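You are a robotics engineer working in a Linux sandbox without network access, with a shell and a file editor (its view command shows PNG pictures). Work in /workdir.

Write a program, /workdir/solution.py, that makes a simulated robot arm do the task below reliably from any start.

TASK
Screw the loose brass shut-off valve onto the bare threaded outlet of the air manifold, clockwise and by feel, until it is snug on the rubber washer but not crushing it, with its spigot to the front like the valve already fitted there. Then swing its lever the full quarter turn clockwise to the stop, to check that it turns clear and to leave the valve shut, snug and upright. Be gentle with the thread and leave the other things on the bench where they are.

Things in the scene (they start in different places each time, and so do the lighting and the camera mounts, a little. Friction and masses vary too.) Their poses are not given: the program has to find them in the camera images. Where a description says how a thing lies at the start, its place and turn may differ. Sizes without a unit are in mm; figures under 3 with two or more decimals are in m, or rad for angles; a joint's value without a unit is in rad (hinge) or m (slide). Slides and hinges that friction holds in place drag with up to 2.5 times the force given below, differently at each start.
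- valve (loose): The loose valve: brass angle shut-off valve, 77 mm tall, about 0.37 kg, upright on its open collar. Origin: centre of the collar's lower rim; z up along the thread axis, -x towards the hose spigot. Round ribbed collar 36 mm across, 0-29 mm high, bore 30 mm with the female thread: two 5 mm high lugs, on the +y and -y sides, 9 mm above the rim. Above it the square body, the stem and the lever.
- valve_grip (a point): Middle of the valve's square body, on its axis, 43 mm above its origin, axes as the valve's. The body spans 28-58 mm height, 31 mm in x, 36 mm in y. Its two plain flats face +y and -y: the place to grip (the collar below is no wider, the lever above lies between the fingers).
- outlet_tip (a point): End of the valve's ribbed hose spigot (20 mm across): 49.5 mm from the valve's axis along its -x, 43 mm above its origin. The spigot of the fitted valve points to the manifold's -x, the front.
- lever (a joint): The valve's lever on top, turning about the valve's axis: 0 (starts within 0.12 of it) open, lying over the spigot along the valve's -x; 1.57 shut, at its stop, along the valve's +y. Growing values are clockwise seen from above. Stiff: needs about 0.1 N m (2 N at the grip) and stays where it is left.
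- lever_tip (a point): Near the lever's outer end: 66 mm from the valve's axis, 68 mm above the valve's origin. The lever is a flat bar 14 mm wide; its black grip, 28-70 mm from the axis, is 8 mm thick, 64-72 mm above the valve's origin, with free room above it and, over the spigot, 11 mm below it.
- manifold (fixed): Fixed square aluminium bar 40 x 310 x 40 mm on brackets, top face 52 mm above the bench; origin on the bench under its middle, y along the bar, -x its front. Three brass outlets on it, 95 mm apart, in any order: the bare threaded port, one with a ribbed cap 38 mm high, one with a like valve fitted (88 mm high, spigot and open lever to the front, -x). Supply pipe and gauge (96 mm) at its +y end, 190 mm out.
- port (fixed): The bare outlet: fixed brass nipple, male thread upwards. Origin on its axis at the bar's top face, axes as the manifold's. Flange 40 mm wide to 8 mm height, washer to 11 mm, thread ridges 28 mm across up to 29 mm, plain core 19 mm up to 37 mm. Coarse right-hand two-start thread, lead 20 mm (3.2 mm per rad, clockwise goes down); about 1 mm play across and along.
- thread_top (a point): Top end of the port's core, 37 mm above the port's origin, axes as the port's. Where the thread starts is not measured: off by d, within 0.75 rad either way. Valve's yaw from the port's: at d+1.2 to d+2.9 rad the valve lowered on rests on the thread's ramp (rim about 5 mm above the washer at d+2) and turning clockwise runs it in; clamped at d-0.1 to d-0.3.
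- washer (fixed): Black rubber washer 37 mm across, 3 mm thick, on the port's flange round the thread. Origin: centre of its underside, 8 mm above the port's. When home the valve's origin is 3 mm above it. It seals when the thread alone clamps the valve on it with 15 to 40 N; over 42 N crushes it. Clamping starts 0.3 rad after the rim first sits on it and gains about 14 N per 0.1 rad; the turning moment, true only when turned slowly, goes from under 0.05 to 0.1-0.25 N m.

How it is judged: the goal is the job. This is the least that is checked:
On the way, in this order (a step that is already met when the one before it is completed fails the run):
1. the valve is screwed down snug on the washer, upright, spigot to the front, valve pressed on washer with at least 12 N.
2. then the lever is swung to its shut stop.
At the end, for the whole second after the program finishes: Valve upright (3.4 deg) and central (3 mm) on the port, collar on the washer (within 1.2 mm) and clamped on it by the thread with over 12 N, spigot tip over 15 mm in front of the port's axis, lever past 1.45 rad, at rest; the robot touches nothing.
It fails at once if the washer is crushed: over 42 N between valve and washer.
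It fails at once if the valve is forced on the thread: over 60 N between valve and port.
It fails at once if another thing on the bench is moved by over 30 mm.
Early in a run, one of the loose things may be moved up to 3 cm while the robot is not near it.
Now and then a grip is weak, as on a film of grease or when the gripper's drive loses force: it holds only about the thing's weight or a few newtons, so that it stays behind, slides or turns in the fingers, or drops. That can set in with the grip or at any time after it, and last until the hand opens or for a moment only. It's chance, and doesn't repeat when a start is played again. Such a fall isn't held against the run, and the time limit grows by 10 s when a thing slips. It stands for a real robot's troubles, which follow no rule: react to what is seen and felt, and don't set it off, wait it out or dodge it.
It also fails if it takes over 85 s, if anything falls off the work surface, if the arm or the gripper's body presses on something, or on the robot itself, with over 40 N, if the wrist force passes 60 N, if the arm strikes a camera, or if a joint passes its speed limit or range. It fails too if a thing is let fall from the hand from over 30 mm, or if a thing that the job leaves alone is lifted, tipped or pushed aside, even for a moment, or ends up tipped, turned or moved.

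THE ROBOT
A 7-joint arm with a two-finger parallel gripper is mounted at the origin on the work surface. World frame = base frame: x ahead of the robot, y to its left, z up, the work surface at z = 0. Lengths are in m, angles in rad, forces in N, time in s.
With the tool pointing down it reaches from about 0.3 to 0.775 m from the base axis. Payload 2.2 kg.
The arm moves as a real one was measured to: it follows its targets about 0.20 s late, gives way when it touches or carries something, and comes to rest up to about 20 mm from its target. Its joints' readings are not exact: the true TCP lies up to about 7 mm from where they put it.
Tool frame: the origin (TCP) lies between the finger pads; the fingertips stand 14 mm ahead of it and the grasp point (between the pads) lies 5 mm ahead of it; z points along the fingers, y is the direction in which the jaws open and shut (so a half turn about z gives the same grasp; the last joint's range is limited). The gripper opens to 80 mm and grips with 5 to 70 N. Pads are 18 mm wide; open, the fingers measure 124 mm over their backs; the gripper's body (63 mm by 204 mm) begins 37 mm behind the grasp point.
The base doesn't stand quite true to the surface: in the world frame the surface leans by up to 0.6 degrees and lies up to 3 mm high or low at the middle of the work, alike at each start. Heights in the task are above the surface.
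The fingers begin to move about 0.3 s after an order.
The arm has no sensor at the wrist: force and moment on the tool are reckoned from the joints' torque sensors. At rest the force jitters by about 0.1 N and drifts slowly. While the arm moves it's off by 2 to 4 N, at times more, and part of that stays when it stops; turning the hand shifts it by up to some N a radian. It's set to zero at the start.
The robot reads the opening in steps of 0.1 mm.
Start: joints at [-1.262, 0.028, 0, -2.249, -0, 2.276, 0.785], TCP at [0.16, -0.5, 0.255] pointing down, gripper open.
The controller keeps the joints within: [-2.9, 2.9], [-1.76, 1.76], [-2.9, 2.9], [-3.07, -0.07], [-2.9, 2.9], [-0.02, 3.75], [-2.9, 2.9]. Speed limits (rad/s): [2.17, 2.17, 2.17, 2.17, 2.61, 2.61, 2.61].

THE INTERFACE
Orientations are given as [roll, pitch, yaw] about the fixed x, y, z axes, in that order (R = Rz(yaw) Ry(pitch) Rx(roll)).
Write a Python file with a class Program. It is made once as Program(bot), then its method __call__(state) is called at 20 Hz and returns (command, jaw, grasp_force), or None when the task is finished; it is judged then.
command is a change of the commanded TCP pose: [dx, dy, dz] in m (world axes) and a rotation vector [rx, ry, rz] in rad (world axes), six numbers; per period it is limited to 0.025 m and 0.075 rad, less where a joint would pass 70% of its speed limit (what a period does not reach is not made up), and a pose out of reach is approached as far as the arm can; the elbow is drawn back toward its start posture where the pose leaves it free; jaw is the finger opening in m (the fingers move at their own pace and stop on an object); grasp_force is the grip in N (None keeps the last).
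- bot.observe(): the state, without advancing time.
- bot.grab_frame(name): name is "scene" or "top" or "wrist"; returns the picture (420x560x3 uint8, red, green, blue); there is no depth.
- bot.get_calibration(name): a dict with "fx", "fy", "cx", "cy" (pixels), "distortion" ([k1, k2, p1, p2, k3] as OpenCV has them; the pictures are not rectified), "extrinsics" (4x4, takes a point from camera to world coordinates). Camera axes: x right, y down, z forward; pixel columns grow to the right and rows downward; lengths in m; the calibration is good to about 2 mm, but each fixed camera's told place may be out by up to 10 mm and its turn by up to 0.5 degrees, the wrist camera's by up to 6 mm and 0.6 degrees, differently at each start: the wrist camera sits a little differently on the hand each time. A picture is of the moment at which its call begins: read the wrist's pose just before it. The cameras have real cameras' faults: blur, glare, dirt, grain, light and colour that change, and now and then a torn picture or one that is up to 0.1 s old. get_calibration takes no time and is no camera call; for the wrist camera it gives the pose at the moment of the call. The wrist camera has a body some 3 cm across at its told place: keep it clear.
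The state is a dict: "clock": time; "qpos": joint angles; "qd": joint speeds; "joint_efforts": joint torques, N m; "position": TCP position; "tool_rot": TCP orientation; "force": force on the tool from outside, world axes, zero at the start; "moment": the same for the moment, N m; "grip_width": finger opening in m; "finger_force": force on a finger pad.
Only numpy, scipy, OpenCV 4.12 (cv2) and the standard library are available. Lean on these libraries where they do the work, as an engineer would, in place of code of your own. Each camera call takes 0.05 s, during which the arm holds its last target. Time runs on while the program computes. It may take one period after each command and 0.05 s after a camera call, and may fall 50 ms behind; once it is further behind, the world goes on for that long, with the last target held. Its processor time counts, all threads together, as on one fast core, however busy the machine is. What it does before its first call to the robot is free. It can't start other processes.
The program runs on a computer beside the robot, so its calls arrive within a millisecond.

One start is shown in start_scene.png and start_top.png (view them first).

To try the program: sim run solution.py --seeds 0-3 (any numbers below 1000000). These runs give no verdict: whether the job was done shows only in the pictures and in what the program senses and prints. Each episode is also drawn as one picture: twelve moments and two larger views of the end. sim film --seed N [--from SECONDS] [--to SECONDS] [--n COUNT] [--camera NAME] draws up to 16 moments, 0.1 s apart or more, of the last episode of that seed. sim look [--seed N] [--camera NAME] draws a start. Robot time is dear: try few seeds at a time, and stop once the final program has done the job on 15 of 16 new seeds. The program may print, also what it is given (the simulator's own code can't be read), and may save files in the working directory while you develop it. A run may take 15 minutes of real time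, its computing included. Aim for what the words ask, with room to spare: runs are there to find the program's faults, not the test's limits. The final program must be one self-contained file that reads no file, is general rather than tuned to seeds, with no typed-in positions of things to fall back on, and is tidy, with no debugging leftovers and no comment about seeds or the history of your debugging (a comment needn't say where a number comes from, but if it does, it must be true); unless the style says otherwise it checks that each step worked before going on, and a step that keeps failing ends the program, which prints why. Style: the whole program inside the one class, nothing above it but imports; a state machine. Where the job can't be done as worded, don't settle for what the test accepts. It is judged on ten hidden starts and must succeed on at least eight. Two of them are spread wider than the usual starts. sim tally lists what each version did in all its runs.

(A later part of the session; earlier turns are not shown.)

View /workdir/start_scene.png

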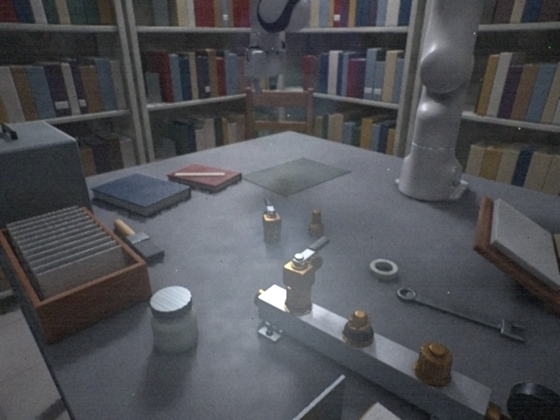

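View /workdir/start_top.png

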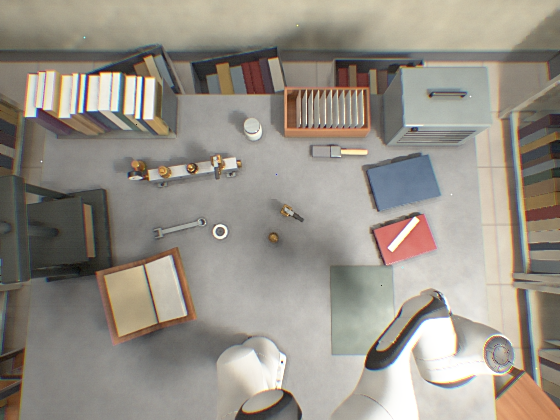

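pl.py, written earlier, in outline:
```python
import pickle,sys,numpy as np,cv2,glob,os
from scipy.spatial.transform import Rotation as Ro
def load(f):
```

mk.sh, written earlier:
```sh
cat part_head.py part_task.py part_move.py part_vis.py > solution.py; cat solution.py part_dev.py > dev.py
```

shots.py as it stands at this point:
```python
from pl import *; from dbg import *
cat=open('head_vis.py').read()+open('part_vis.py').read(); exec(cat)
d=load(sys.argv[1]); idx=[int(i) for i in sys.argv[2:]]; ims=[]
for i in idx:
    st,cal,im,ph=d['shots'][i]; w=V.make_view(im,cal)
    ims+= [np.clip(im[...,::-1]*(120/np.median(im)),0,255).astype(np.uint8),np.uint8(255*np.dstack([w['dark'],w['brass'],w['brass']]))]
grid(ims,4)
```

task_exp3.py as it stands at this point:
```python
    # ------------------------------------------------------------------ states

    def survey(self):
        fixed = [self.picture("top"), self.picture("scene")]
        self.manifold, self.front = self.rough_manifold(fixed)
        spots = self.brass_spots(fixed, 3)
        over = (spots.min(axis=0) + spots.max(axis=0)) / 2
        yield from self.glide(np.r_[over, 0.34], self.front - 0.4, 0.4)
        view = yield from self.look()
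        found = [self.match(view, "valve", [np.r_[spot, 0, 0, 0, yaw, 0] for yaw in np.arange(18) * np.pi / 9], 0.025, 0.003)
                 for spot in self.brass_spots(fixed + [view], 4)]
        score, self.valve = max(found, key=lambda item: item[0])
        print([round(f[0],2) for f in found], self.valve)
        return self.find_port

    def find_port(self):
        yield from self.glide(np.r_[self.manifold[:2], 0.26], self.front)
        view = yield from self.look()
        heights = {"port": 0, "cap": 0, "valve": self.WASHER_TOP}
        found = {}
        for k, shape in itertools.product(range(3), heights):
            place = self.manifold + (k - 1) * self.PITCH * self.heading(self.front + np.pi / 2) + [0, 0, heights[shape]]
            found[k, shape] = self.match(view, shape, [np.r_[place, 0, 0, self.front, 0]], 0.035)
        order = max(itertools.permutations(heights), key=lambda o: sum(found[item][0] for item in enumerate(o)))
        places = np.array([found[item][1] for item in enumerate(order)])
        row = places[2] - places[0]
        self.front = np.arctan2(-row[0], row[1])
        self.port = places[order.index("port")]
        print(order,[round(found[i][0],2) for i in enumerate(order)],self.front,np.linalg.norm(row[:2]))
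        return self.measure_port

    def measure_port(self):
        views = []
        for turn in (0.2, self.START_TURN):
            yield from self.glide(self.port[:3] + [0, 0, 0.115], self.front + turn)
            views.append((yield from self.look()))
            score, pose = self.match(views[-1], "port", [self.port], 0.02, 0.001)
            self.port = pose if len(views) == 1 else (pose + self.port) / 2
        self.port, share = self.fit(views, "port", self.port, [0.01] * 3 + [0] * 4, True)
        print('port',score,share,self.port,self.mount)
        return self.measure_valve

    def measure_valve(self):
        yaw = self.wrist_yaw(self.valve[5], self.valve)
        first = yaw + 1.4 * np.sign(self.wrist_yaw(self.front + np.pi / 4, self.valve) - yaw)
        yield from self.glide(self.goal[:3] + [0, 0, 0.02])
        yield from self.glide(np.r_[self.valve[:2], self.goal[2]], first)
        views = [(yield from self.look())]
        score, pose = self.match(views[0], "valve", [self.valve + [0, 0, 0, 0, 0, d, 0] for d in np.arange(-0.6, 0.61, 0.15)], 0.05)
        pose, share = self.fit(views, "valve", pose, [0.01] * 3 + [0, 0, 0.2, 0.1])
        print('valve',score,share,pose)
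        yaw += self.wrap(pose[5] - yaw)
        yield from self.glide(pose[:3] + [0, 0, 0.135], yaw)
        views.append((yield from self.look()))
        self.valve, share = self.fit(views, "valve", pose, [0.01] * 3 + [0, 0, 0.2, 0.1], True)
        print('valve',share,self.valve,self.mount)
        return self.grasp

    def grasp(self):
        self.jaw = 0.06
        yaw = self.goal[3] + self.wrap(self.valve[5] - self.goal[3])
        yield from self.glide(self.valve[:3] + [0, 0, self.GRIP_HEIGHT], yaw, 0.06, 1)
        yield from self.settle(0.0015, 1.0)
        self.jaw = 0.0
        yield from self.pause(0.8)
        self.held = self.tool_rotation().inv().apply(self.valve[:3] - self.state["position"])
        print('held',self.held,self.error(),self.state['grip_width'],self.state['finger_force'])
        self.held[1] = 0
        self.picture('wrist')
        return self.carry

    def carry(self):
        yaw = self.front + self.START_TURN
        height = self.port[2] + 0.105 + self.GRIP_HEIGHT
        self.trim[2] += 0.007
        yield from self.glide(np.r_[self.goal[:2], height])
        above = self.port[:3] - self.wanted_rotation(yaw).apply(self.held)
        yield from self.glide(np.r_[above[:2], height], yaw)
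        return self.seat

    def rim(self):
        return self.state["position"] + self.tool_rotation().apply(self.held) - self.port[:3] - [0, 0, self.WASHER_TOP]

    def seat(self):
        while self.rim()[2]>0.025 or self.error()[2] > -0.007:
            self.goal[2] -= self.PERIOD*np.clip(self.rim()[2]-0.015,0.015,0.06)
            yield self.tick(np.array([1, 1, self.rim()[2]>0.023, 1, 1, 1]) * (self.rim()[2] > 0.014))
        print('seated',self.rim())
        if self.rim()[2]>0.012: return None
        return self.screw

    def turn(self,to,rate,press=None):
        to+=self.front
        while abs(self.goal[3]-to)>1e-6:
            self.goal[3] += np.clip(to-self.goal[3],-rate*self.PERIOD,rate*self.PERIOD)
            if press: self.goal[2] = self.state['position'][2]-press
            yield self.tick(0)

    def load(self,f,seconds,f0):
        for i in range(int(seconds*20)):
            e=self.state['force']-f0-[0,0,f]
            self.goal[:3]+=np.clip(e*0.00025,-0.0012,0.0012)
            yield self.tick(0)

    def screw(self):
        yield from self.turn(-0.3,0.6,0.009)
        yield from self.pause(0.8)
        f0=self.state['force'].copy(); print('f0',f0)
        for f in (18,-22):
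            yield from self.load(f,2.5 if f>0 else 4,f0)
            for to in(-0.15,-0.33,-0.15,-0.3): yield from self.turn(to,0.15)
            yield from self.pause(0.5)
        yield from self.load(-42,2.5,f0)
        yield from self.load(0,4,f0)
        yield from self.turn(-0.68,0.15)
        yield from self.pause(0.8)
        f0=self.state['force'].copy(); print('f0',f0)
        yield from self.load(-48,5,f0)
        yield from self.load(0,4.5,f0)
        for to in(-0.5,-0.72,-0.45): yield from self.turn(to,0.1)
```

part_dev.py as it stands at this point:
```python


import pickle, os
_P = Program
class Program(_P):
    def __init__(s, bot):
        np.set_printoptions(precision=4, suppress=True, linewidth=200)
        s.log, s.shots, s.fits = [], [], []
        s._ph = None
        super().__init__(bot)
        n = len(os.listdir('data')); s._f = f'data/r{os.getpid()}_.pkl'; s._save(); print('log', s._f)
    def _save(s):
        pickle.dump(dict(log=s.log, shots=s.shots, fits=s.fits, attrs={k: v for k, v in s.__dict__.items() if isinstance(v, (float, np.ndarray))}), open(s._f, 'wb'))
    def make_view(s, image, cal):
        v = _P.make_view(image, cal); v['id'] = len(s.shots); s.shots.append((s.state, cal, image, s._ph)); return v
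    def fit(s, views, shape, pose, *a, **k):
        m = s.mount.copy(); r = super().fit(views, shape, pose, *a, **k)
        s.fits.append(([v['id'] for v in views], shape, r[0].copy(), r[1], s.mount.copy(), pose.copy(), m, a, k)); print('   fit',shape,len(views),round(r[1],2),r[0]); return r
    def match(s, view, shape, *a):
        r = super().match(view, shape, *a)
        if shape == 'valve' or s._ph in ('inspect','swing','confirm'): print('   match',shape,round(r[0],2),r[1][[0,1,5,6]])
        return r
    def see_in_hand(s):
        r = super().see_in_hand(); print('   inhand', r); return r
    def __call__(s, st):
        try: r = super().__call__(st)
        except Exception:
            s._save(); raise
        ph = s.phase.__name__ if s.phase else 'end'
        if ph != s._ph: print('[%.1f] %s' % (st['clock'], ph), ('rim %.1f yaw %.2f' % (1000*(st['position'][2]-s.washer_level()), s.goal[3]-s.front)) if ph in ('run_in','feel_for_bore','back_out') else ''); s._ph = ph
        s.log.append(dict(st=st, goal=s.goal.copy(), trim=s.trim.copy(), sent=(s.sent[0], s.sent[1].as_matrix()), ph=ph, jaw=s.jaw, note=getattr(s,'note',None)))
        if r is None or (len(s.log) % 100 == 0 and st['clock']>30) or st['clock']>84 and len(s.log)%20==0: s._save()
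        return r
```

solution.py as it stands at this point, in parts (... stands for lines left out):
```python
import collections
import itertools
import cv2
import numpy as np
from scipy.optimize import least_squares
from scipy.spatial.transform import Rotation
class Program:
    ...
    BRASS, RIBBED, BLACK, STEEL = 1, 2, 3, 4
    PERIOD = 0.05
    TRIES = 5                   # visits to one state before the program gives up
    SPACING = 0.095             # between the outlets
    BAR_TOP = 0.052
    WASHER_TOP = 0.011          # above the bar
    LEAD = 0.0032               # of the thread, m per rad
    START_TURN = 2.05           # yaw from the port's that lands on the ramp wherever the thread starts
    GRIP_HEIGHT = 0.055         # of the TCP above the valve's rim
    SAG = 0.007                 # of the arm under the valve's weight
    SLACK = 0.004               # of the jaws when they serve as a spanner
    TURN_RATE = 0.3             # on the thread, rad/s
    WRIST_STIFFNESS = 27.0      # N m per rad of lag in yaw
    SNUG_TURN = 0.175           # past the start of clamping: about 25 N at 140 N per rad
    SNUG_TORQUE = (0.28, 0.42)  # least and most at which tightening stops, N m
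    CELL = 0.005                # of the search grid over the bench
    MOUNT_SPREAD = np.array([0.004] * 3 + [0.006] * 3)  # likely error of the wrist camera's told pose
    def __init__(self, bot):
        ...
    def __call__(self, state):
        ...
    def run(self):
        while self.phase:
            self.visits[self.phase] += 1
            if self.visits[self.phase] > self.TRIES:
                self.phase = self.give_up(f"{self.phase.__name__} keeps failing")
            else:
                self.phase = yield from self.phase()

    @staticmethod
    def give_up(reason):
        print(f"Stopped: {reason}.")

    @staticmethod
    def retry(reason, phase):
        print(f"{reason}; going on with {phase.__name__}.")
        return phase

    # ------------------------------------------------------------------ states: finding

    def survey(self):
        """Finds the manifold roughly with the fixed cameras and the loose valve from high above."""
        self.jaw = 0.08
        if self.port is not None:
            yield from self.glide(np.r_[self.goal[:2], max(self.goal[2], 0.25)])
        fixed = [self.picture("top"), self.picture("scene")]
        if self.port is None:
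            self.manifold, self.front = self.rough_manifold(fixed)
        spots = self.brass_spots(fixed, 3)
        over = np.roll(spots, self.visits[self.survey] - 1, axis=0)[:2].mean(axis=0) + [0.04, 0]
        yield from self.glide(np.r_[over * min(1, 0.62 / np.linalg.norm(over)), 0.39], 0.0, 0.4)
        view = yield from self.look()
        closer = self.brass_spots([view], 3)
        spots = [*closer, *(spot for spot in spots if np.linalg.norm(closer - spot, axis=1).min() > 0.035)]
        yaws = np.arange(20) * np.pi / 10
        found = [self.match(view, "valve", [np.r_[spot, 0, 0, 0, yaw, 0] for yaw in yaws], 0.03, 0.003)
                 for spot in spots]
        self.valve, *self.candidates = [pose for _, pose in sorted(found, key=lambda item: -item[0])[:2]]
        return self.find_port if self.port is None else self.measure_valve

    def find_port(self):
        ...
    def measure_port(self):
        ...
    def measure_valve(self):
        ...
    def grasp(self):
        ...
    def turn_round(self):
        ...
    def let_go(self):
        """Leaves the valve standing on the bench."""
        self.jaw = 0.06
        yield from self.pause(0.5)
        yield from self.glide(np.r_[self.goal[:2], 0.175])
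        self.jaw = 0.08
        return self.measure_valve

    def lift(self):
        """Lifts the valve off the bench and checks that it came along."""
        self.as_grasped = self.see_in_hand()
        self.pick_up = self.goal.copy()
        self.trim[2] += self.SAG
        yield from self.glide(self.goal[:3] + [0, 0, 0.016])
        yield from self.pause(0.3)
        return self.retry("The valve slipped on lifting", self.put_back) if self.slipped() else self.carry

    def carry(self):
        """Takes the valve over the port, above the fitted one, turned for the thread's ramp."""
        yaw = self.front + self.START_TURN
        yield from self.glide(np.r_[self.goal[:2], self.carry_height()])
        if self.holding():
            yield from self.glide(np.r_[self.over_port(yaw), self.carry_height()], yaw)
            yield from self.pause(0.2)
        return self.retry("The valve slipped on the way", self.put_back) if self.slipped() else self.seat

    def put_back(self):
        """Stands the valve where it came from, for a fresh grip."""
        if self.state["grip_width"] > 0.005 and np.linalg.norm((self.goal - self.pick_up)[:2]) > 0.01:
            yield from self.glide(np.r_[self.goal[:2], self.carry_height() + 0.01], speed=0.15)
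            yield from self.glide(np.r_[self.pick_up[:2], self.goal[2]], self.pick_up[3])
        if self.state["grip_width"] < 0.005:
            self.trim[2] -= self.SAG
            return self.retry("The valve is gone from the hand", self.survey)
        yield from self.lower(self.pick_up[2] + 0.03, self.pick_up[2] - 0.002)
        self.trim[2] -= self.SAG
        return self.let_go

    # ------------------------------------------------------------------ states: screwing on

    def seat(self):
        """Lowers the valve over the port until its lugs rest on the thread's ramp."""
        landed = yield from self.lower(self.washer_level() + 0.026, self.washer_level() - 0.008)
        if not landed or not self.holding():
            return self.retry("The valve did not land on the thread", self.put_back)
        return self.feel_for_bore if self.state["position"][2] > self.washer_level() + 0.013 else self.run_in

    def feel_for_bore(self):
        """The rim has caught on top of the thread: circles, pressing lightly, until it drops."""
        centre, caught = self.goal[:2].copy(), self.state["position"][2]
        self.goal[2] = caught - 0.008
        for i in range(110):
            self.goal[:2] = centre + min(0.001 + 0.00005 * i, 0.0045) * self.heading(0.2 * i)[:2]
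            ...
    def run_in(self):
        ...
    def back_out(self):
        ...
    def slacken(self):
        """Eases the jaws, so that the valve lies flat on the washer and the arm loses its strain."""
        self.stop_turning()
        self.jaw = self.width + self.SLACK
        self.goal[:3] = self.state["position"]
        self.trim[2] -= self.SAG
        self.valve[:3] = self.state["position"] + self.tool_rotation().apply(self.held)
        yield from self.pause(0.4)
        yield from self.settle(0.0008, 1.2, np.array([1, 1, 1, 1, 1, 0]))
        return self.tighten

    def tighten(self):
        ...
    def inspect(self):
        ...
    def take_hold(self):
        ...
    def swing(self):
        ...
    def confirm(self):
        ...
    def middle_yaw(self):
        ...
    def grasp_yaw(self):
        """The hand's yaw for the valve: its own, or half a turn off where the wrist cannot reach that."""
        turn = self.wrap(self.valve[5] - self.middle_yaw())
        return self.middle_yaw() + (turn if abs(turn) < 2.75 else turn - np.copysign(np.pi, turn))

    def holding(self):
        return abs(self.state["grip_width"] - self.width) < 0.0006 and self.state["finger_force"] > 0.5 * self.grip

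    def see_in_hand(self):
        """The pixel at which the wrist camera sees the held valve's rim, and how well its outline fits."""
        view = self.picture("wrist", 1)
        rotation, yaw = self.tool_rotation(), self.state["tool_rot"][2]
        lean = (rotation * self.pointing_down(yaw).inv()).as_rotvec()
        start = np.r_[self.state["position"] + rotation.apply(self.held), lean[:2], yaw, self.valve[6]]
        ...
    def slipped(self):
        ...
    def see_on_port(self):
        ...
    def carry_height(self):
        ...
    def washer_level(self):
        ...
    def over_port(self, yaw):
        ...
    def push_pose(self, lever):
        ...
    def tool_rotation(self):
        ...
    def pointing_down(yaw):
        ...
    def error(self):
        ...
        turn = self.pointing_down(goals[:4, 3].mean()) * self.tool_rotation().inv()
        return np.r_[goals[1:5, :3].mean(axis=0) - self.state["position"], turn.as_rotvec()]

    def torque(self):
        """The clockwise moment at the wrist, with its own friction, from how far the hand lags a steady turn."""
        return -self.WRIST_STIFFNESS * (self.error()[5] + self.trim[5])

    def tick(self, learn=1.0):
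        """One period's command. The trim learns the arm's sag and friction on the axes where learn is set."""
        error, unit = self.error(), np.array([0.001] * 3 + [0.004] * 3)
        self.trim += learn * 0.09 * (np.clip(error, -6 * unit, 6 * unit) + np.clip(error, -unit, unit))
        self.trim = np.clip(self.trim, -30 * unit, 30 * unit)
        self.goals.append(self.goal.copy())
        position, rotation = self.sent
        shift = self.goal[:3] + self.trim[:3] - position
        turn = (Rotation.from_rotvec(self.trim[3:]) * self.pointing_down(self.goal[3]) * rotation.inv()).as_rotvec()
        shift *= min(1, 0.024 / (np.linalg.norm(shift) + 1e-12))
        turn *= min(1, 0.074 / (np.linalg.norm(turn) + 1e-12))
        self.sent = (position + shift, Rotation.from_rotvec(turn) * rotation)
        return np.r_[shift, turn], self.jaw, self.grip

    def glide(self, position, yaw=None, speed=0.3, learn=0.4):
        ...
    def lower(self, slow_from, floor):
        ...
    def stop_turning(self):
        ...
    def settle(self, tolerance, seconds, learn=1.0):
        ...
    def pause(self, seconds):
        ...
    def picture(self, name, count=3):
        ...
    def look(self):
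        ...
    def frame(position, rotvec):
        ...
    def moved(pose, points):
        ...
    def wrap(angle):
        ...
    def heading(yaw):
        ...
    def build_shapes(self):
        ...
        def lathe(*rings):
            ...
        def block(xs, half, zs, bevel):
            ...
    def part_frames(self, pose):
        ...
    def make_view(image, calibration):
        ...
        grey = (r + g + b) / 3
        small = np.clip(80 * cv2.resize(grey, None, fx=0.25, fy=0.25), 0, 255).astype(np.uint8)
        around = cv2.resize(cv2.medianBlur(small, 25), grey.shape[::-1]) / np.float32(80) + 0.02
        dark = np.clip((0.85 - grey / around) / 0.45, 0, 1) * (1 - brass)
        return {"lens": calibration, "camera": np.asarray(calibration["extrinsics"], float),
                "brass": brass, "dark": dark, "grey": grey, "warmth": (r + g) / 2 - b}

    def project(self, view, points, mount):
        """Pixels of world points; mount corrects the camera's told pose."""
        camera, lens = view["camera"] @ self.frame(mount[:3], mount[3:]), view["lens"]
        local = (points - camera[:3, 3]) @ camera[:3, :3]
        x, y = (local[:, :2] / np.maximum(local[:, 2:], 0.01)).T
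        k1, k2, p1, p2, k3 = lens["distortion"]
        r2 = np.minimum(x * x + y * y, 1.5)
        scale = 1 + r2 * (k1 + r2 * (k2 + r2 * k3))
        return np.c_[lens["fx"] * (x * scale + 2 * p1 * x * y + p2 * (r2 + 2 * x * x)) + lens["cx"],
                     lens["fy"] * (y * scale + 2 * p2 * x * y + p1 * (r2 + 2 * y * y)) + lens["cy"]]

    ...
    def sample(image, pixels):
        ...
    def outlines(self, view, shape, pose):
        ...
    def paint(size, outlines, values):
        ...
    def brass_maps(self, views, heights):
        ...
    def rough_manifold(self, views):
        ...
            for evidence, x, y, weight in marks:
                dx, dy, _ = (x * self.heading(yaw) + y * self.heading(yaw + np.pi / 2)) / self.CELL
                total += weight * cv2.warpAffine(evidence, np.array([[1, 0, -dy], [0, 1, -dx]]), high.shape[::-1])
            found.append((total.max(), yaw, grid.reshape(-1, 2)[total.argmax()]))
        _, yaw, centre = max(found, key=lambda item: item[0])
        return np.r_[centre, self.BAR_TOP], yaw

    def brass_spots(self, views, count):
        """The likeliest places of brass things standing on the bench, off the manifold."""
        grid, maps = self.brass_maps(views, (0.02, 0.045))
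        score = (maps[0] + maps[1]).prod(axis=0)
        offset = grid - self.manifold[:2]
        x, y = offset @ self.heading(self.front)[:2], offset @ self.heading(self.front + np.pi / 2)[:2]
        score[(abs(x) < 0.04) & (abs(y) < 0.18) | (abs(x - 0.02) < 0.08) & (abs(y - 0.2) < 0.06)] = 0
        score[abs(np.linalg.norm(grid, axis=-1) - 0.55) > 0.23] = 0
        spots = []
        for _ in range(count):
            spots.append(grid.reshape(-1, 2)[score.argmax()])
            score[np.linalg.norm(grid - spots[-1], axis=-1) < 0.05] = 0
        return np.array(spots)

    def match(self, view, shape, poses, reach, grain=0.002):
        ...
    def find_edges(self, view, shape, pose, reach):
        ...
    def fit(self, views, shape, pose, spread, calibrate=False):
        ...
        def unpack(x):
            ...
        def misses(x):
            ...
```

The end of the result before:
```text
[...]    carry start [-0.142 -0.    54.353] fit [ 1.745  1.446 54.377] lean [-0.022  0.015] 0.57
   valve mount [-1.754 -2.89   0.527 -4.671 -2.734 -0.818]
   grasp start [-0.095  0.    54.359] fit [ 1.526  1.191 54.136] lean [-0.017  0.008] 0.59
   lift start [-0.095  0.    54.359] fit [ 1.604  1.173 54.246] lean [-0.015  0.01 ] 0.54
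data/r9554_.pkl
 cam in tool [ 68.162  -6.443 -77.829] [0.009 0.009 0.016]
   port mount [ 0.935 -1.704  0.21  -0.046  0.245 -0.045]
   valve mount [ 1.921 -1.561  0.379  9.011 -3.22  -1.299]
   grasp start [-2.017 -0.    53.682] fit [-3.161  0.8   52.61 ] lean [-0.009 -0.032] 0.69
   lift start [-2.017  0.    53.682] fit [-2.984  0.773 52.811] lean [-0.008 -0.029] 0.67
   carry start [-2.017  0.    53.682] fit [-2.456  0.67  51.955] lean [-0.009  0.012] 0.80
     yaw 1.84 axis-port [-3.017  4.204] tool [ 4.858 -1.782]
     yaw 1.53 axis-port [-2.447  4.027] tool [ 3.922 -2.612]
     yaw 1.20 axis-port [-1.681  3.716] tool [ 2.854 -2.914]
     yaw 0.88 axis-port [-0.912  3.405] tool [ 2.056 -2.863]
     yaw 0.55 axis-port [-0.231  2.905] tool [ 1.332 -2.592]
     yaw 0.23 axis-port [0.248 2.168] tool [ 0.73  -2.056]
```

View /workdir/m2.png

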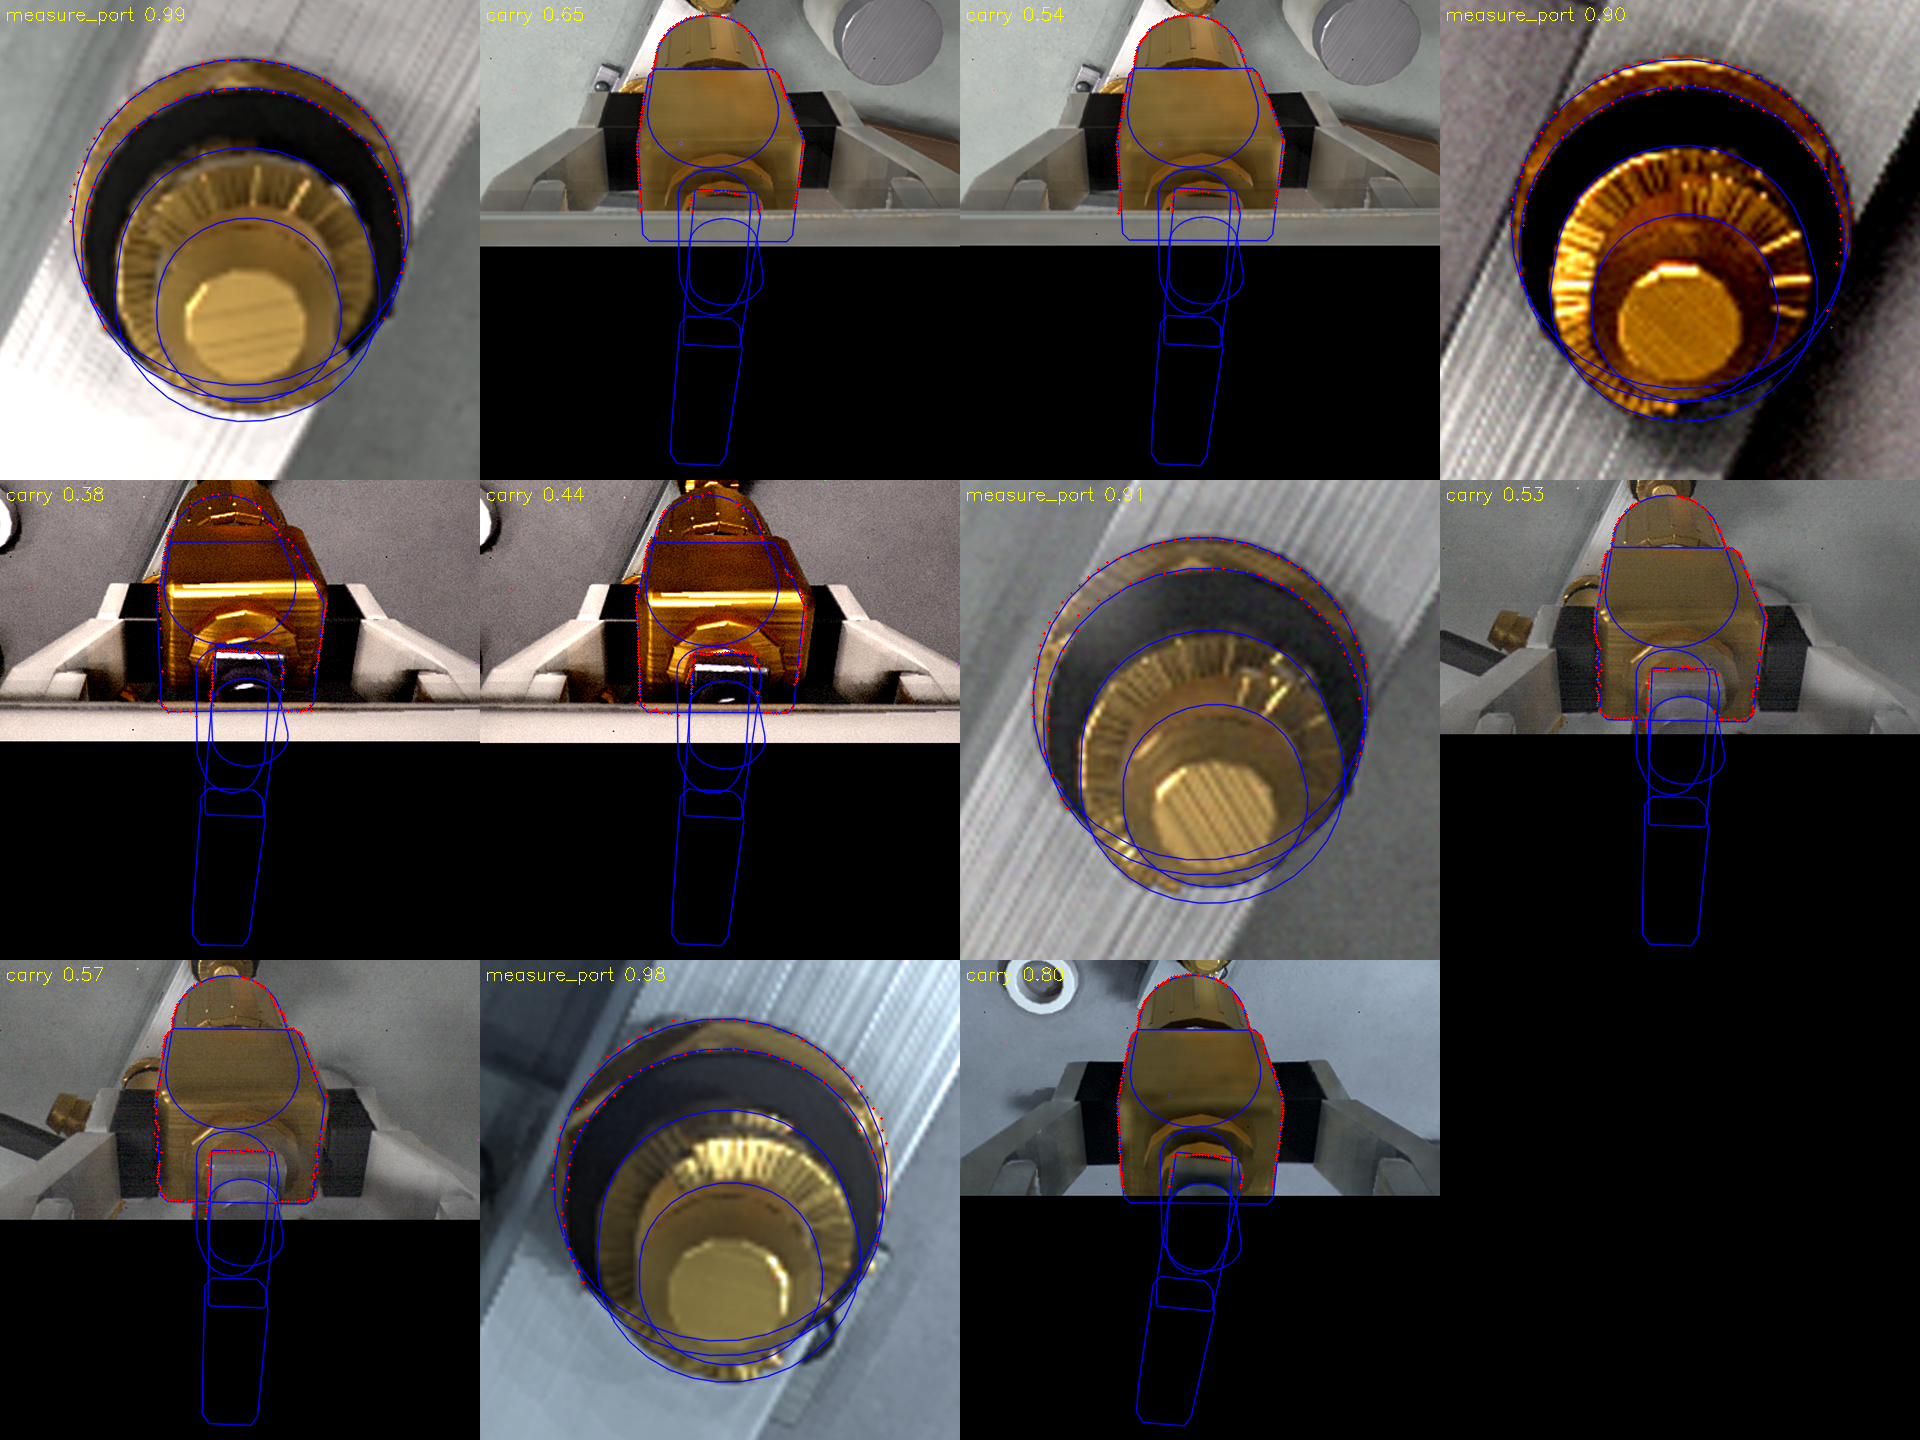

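```bash
cd /workdir && cat dbg.py head_vis.py; cat > slip.py <<'E'
from pl import *; from dbg import *
exec(open('head_vis.py').read()+open('part_vis.py').read())
def edges(im):
    g=cv2.GaussianBlur(np.sqrt(im.astype(np.float32)+4),(0,0),1.3)
    e=np.sqrt((cv2.Sobel(g,-1,1,0)**2+cv2.Sobel(g,-1,0,1)**2).sum(2))
    return e/(cv2.GaussianBlur(e,(0,0),6)+1)
ims=[]
for f in sys.argv[1:]:
    d=load(f); v=V(); print(f)
    for ids,shape,pose,share,mount,p0,m0,a,k in d['fits']:
        st,cal,im,ph=d['shots'][ids[-1]]
        if ph not in('grasp','lift','carry'): continue
        v.mount=mount; view=v.make_view(im,cal); E=edges(im)
        if ph=='grasp':
            ref=E; px=v.project(view,v.moved(v.part_frames(p0)[0],np.array([[.018,0,.010],[.006,0,.066]])),mount).astype(int); 
        out=[]
        for (x,y),(w,h) in zip(px,((60,30),(50,22))):
            T=ref[y-h:y+h,x-w:x+w]; A=E[y-h-30:y+h+30,x-w-6:x+w+6]
            _,s,_,p=cv2.minMaxLoc(cv2.matchTemplate(A,T,cv2.TM_CCOEFF_NORMED)); out+=[p[0]-6,p[1]-30,round(s,2)]
        print('  ',ph,out,px.ravel())
        o=im[180:,190:420,::-1].copy()
        for (x,y),(w,h) in zip(px,((60,30),(50,22))): cv2.rectangle(o,(x-w-190,y-h-180),(x+w-190,y+h-180),(0,255,0))
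        cv2.putText(o,f[6:11]+ph,(3,14),0,.5,(0,255,255)); ims.append(o)
grid(ims,9,'m2.png')
E
python3 slip.py data/r32614_.pkl data/r32613_.pkl data/r32615_.pkl data/r32616_.pkl data/r9556_.pkl data/r9551_.pkl data/r9552_.pkl data/r9554_.pkl
```

View /workdir/m2.png

```text
import cv2,numpy as np
def overlay(v,view,im,shape,pose,size=500):
    o=v.outlines(view,shape,pose); a=np.vstack(o); c=(a.min(0)+a.max(0))/2; h=np.ptp(a,axis=0).max()/2+12; S=size/2/h
    g=120/max(np.median(im),5)
    big=cv2.warpAffine(np.clip(im[...,::-1]*g,0,255).astype(np.uint8),np.c_[S*np.eye(2),size/2-S*c],(size,size),flags=cv2.INTER_CUBIC)
    for p in o: cv2.polylines(big,[cv2.convexHull(np.int32(((p-c)*S+size/2)*16))],True,(255,0,0),1,cv2.LINE_AA,4)
    for r in v.find_edges(view,shape,pose,2.5)[0]: cv2.circle(big,tuple(np.int32((r[6:]-c)*S+size/2)),1,(0,0,255),-1)
    return big
def grid(ims,n,f='m.png'):
    ims=list(ims)
    while len(ims)%n: ims.append(0*ims[0])
    cv2.imwrite(f,np.vstack([np.hstack(ims[i:i+n]) for i in range(0,len(ims),n)]))
import itertools
import cv2
import numpy as np
from scipy.optimize import least_squares
class V:
    BRASS, RIBBED, BLACK, STEEL = 1, 2, 3, 4
    PITCH=0.095; WASHER_TOP=0.011; CELL=0.005; BAR_TOP=0.052; GRAIN=0.0015
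    MOUNT_SPREAD=np.array([0.004]*3+[0.006]*3)
    def __init__(s): s.shapes=s.build_shapes(); s.mount=np.zeros(6)
data/r32614_.pkl
   grasp [0, 0, 1.0, 0, 0, 1.0] [306 250 317 391]
   lift [0, -1, 0.64, 0, 0, 0.98] [306 250 317 391]
   carry [0, 0, 0.45, 0, 0, 0.41] [306 250 317 391]
data/r32613_.pkl
   grasp [0, 0, 1.0, 0, 0, 1.0] [296 251 302 392]
   lift [1, -1, 0.62, 0, 0, 0.93] [296 251 302 392]
   carry [0, 0, 0.42, -2, -2, 0.26] [296 251 302 392]
data/r32615_.pkl
   grasp [0, 0, 1.0, 0, 0, 1.0] [308 248 320 389]
   lift [0, 0, 0.67, 0, 0, 0.99] [308 248 320 389]
   carry [-1, 0, 0.36, -1, 0, 0.47] [308 248 320 389]
data/r32616_.pkl
   grasp [0, 0, 1.0, 0, 0, 1.0] [306 236 317 368]
   lift [0, 0, 0.71, 0, 0, 0.98] [306 236 317 368]
   carry [0, 0, 0.47, 0, 0, 0.9] [306 236 317 368]
data/r9556_.pkl
   grasp [0, 0, 1.0, 0, 0, 1.0] [304 240 315 375]
   lift [0, -1, 0.67, 0, 0, 0.99] [304 240 315 375]
   carry [-1, 0, 0.37, -1, 0, 0.85] [304 240 315 375]
   grasp [0, 0, 1.0, 0, 0, 1.0] [305 238 315 373]
   lift [-1, -1, 0.67, 0, 0, 0.99] [305 238 315 373]
   carry [-2, -1, 0.36, -1, 0, 0.86] [305 238 315 373]
   grasp [0, 0, 1.0, 0, 0, 1.0] [305 238 315 373]
   lift [-1, -8, 0.64, 0, 1, 0.77] [305 238 315 373]
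data/r9551_.pkl
   grasp [0, 0, 1.0, 0, 0, 1.0] [308 231 320 366]
   lift [0, 0, 0.82, 0, 0, 0.98] [308 231 320 366]
   grasp [0, 0, 1.0, 0, 0, 1.0] [306 228 317 360]
   lift [0, 0, 0.83, 0, 0, 0.97] [306 228 317 360]
   carry [-1, -8, 0.37, 3, -11, 0.4] [306 228 317 360]
   grasp [0, 0, 1.0, 0, 0, 1.0] [306 227 316 358]
   lift [0, 0, 0.82, 0, 0, 0.96] [306 227 316 358]
   grasp [0, 0, 1.0, 0, 0, 1.0] [305 228 314 359]
   lift [0, 0, 0.82, 0, 0, 0.95] [305 228 314 359]
   carry [1, -1, 0.42, 0, -1, 0.42] [305 228 314 359]
data/r9552_.pkl
   grasp [0, 0, 1.0, 0, 0, 1.0] [309 240 322 378]
   lift [0, 0, 0.7, 0, 0, 0.95] [309 240 322 378]
   carry [0, 0, 0.42, 0, 0, 0.64] [309 240 322 378]
   grasp [0, 0, 1.0, 0, 0, 1.0] [308 240 321 377]
   lift [0, 0, 0.73, 0, 0, 0.95] [308 240 321 377]
   carry [0, 0, 0.4, 0, 0, 0.62] [308 240 321 377]
   grasp [0, 0, 1.0, 0, 0, 1.0] [308 239 321 378]
   lift [0, 0, 0.76, 0, 0, 0.97] [308 239 321 378]
data/r9554_.pkl
   grasp [0, 0, 1.0, 0, 0, 1.0] [299 246 306 386]
   lift [0, 0, 0.62, 0, 0, 0.97] [299 246 306 386]
   carry [0, 0, 0.41, 0, 0, 0.77] [299 246 306 386]
```

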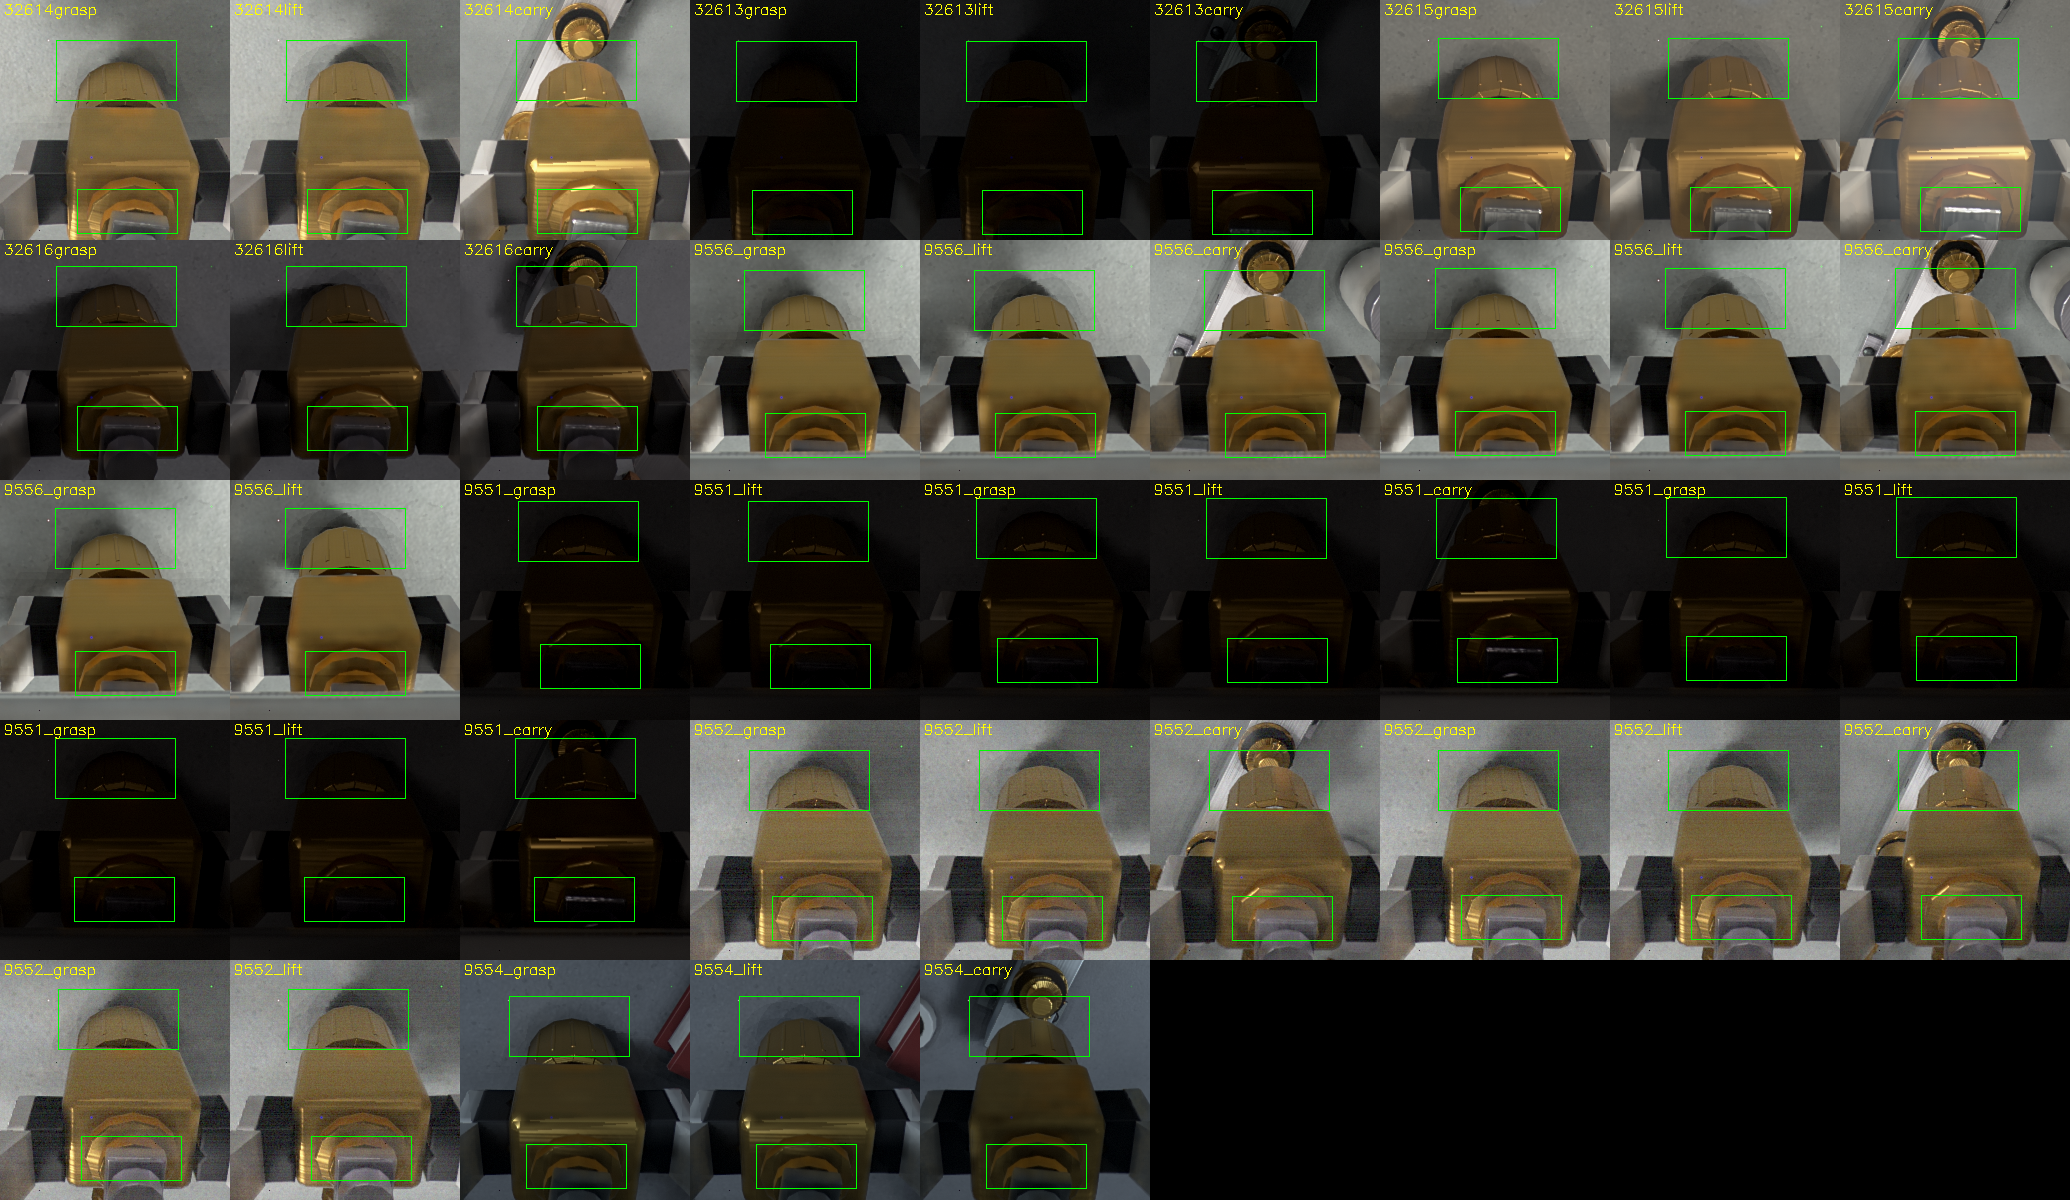

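```bash
cd /workdir && python3 - <<'E'
import re
s=open('part_task.py').read()
def rep(a,b):
    global s
    assert a in s,a
    s=s.replace(a,b)
def func(name,new):
    global s
    m=re.search(r'    def %s\(.*?(?=\n    def |\n    # ---|\Z)'%name,s,re.S); assert m,name
    s=s[:m.start()]+new+s[m.end():]
rep("""        self.valve, *self.candidates = [pose for _, pose in sorted(found, key=lambda item: -item[0])[:2]]
""","""        found.sort(key=lambda item: self.on_manifold(item[1][:2]) - item[0])
        self.valve, self.candidates = found[0][1], [found[1][1]]
""")
func('lift','''    def lift(self):
        """Lifts the valve off the bench and checks that it came along."""
        self.as_grasped = self.edge_map(self.picture("wrist"))
        self.pick_up = self.goal.copy()
        self.trim[2] += self.SAG
        yield from self.glide(self.goal[:3] + [0, 0, 0.016])
        yield from self.pause(0.2)
        slide, pivot = self.slip()
        if not self.holding() or abs(slide) > 0.002 or abs(pivot) > 0.03:
            return self.retry("The valve slipped on lifting", self.put_back)
        return self.carry
''')
func('carry','''    def carry(self):
        """Takes the valve over the port, above the fitted one, turned for the thread's ramp."""
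        yaw = self.front + self.START_TURN
        yield from self.glide(np.r_[self.goal[:2], self.carry_height()])
        if not self.holding():
            return self.retry("The grip gave way", self.put_back)
        yield from self.glide(np.r_[self.over_port(yaw), self.carry_height()], yaw)
        yield from self.pause(0.1)
        slide, pivot = self.slip()
        if not self.holding() or abs(slide) > 0.008 or abs(pivot) > 0.07:
            return self.retry("The valve slipped on the way", self.put_back)
        self.held += [pivot * self.held[2], 0, slide]
        self.goal[:2] = self.over_port(yaw)
        return self.seat
''')
func('seat','''    def seat(self):
        """Lowers the valve over the port until its lugs rest on the thread's ramp."""
        landed = yield from self.lower(self.washer_level() + 0.026, self.washer_level() - 0.008)
        if not landed or not self.holding():
            return self.retry("The valve did not land on the thread", self.put_back)
        return self.wiggle if self.state["position"][2] > self.washer_level() + 0.0115 else self.run_in
''')
func('feel_for_bore','''    def wiggle(self):
        """The rim has caught on top of the thread: sways in widening circles, pressing lightly, until it sinks."""
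        self.goal[2] = self.state["position"][2]
        radius, path = 0.003, collections.deque(maxlen=24)
        caught = self.state["position"][2]
        for i in range(180):
            z = self.state["position"][2]
            self.goal[2] = min(self.goal[2], z - 0.002)
            radius = min(radius + 0.00013, 0.02) if z > caught - 0.002 else max(radius - 0.0002, 0.003)
            yield self.tick(np.array([0.3, 0.3, 0, 0.3, 0.3, 0.3]), radius * self.heading(i * np.pi / 12))
            path.append(self.rim())
            if z < self.washer_level() + 0.0115 and z < caught - 0.002:
                self.port[:2] = path[-1][:2]
                self.goal[:2] = self.over_port(self.goal[3])
                return self.seat
        if self.state["position"][2] < self.washer_level() + 0.014:
            return self.run_in
        return self.retry("The valve does not go over the thread", self.put_back)
''')
rep("""self.valve[:3] = self.state["position"] + self.tool_rotation().apply(self.held)""","self.valve[:3] = self.rim()")
func('see_in_hand','''    def rim(self):
        return self.state["position"] + self.tool_rotation().apply(self.held)
''')
func('slipped','''    def slip(self):
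        """How far the valve has slid down and pivoted between the pads, from its collar's and stem's shifts."""
        view = self.picture("wrist")
        edges = self.edge_map(view)
        shifts, rates = [], []
        for offset, (w, h) in (([0.018, 0, -0.010], (60, 30)), ([0.006, 0, -0.066], (50, 22))):
            point = self.held + offset
            trials = point + 0.001 * np.array([[0, 0, 0], [0, 0, 1], [point[2], 0, -point[0]]])
            pixels = self.project(view, self.state["position"] + self.tool_rotation().apply(trials), self.mount)
            patch = cv2.getRectSubPix(self.as_grasped, (2 * w, 2 * h), tuple(pixels[0]))
            area = cv2.getRectSubPix(edges, (2 * w + 12, 2 * h + 60), tuple(pixels[0]))
            _, score, _, place = cv2.minMaxLoc(cv2.matchTemplate(area, patch, cv2.TM_CCOEFF_NORMED))
            if score < 0.15:
                return np.inf, np.inf
            shifts.append(place[1] - 30)
            rates.append((pixels[1:, 1] - pixels[0, 1]) / 0.001)
        return np.linalg.solve(rates, shifts)
''')
open('part_task.py','w').write(s)

s=open('part_move.py').read()
rep("def tick(self, learn=1.0):","def tick(self, learn=1.0, sway=0.0):")
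rep("shift = self.goal[:3] + self.trim[:3] - position","shift = self.goal[:3] + self.trim[:3] + sway - position")
func('picture','''    def picture(self, name):
        """The median of three frames, which drops grain and torn frames."""
        self.state, calibration = self.bot.observe(), self.bot.get_calibration(name)
        a, b, c = (self.bot.grab_frame(name) for _ in range(3))
        return self.make_view(np.clip(a, np.minimum(b, c), np.maximum(b, c)), calibration)
''')
open('part_move.py','w').write(s)

s=open('part_vis.py').read()
rep('''    def project(self, view''','''    @staticmethod
    def edge_map(view):
        """Edge strength against its surroundings, which changes little with the light."""
        image = cv2.GaussianBlur(np.dstack([np.sqrt(view["grey"] + 0.03), view["warmth"]]), (0, 0), 1.3)
        strength = np.sqrt((cv2.Sobel(image, -1, 1, 0) ** 2 + cv2.Sobel(image, -1, 0, 1) ** 2).sum(axis=2))
        return strength / (cv2.blur(strength, (19, 19)) + 0.06)

    def project(self, view''')
rep('''        offset = grid - self.manifold[:2]
        x, y = offset @ self.heading(self.front)[:2], offset @ self.heading(self.front + np.pi / 2)[:2]
        score[(abs(x) < 0.04) & (abs(y) < 0.18) | (abs(x - 0.02) < 0.08) & (abs(y - 0.2) < 0.06)] = 0
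        score[abs(np.linalg.norm(grid, axis=-1) - 0.55) > 0.23] = 0
''','''        score[self.on_manifold(grid) | (abs(np.linalg.norm(grid, axis=-1) - 0.55) > 0.23)] = 0
''')
rep('''    def brass_spots(''','''    def on_manifold(self, places):
        offset = places - self.manifold[:2]
        x, y = offset @ self.heading(self.front)[:2], offset @ self.heading(self.front + np.pi / 2)[:2]
        return (abs(x) < 0.045) & (abs(y) < 0.18) | (abs(x - 0.02) < 0.08) & (abs(y - 0.2) < 0.06)

    def brass_spots(''')
open('part_vis.py','w').write(s)
s=open('part_dev.py').read()
rep("""    def see_in_hand(s):
        r = super().see_in_hand(); print('   inhand', r); return r""","""    def slip(s):
        r = super().slip(); print('   slip', r); return r""")
rep("'feel_for_bore'","'wiggle','seat'")
rep("('rim %.1f yaw %.2f' % (1000*(st['position'][2]-s.washer_level()), s.goal[3]-s.front))","('rim %.1f yaw %.2f' % (1000*(st['position'][2]-s.washer_level()), s.goal[3]-s.front), s.rim(), s.port[:2])")
open('part_dev.py','w').write(s)
E
sh mk.sh; python3 -m pyflakes solution.py
cat > slip.py <<'E'
from pl import *; import time
from solution import Program
for f in sys.argv[1:]:
    d=load(f); v=Program.__new__(Program); print(f)
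    for ids,shape,pose,share,mount,p0,m0,a,k in d['fits']:
        st,cal,im,ph=d['shots'][ids[-1]]
        if ph not in('grasp','lift','carry'): continue
        v.mount=mount; v.state=st; view=v.make_view(im,cal); v.picture=lambda n:view
        if ph=='grasp': v.as_grasped=v.edge_map(view); v.held=v.tool_rotation().inv().apply(p0[:3]-st['position']); continue
        sc=[]; o=cv2.minMaxLoc
        def mm(x): r=o(x); sc.append(round(r[1],2)); return r
        cv2.minMaxLoc=mm; t=time.time(); r=v.slip(); cv2.minMaxLoc=o; print('  ',ph,np.array(r)*1000,sc,round(time.time()-t,3))
E
python3 slip.py data/r32614_.pkl data/r32613_.pkl data/r32615_.pkl data/r32616_.pkl data/r9556_.pkl data/r9551_.pkl data/r9552_.pkl data/r9554_.pkl
```

```text
data/r32614_.pkl
   lift [-0. -0.] [0.82, 0.99] 0.019
   carry [0.156 9.622] [0.54, 0.58] 0.019
data/r32613_.pkl
   lift [0.155 9.672] [0.54, 0.92] 0.019
   carry [0.41  6.463] [0.34, 0.29] 0.019
data/r32615_.pkl
   lift [-0. -0.] [0.81, 0.99] 0.02
   carry [-0. -0.] [0.51, 0.46] 0.019
data/r32616_.pkl
   lift [-0. -0.] [0.79, 0.99] 0.019
   carry [-0. -0.] [0.58, 0.93] 0.02
data/r9556_.pkl
   lift [-0. -0.] [0.84, 0.99] 0.019
   carry [-0. -0.] [0.55, 0.89] 0.02
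   lift [-0. -0.] [0.83, 0.99] 0.019
   carry [0.162 9.358] [0.53, 0.88] 0.021
   lift [ 0.858 68.23 ] [0.77, 0.82] 0.019
data/r9551_.pkl
   lift [-0. -0.] [0.82, 0.98] 0.02
   lift [-0. -0.] [0.84, 0.97] 0.019
   carry [ 4.681 50.492] [0.38, 0.3] 0.019
   lift [-0. -0.] [0.84, 0.97] 0.019
   lift [-0. -0.] [0.83, 0.96] 0.019
   carry [0.46  6.218] [0.42, 0.38] 0.02
data/r9552_.pkl
   lift [-0. -0.] [0.81, 0.92] 0.019
   carry [-0. -0.] [0.53, 0.67] 0.019
   lift [-0. -0.] [0.83, 0.92] 0.02
   carry [-0. -0.] [0.5, 0.67] 0.021
   lift [-0. -0.] [0.84, 0.95] 0.019
data/r9554_.pkl
   lift [-0. -0.] [0.74, 0.98] 0.019
   carry [-0. -0.] [0.46, 0.82] 0.019
```

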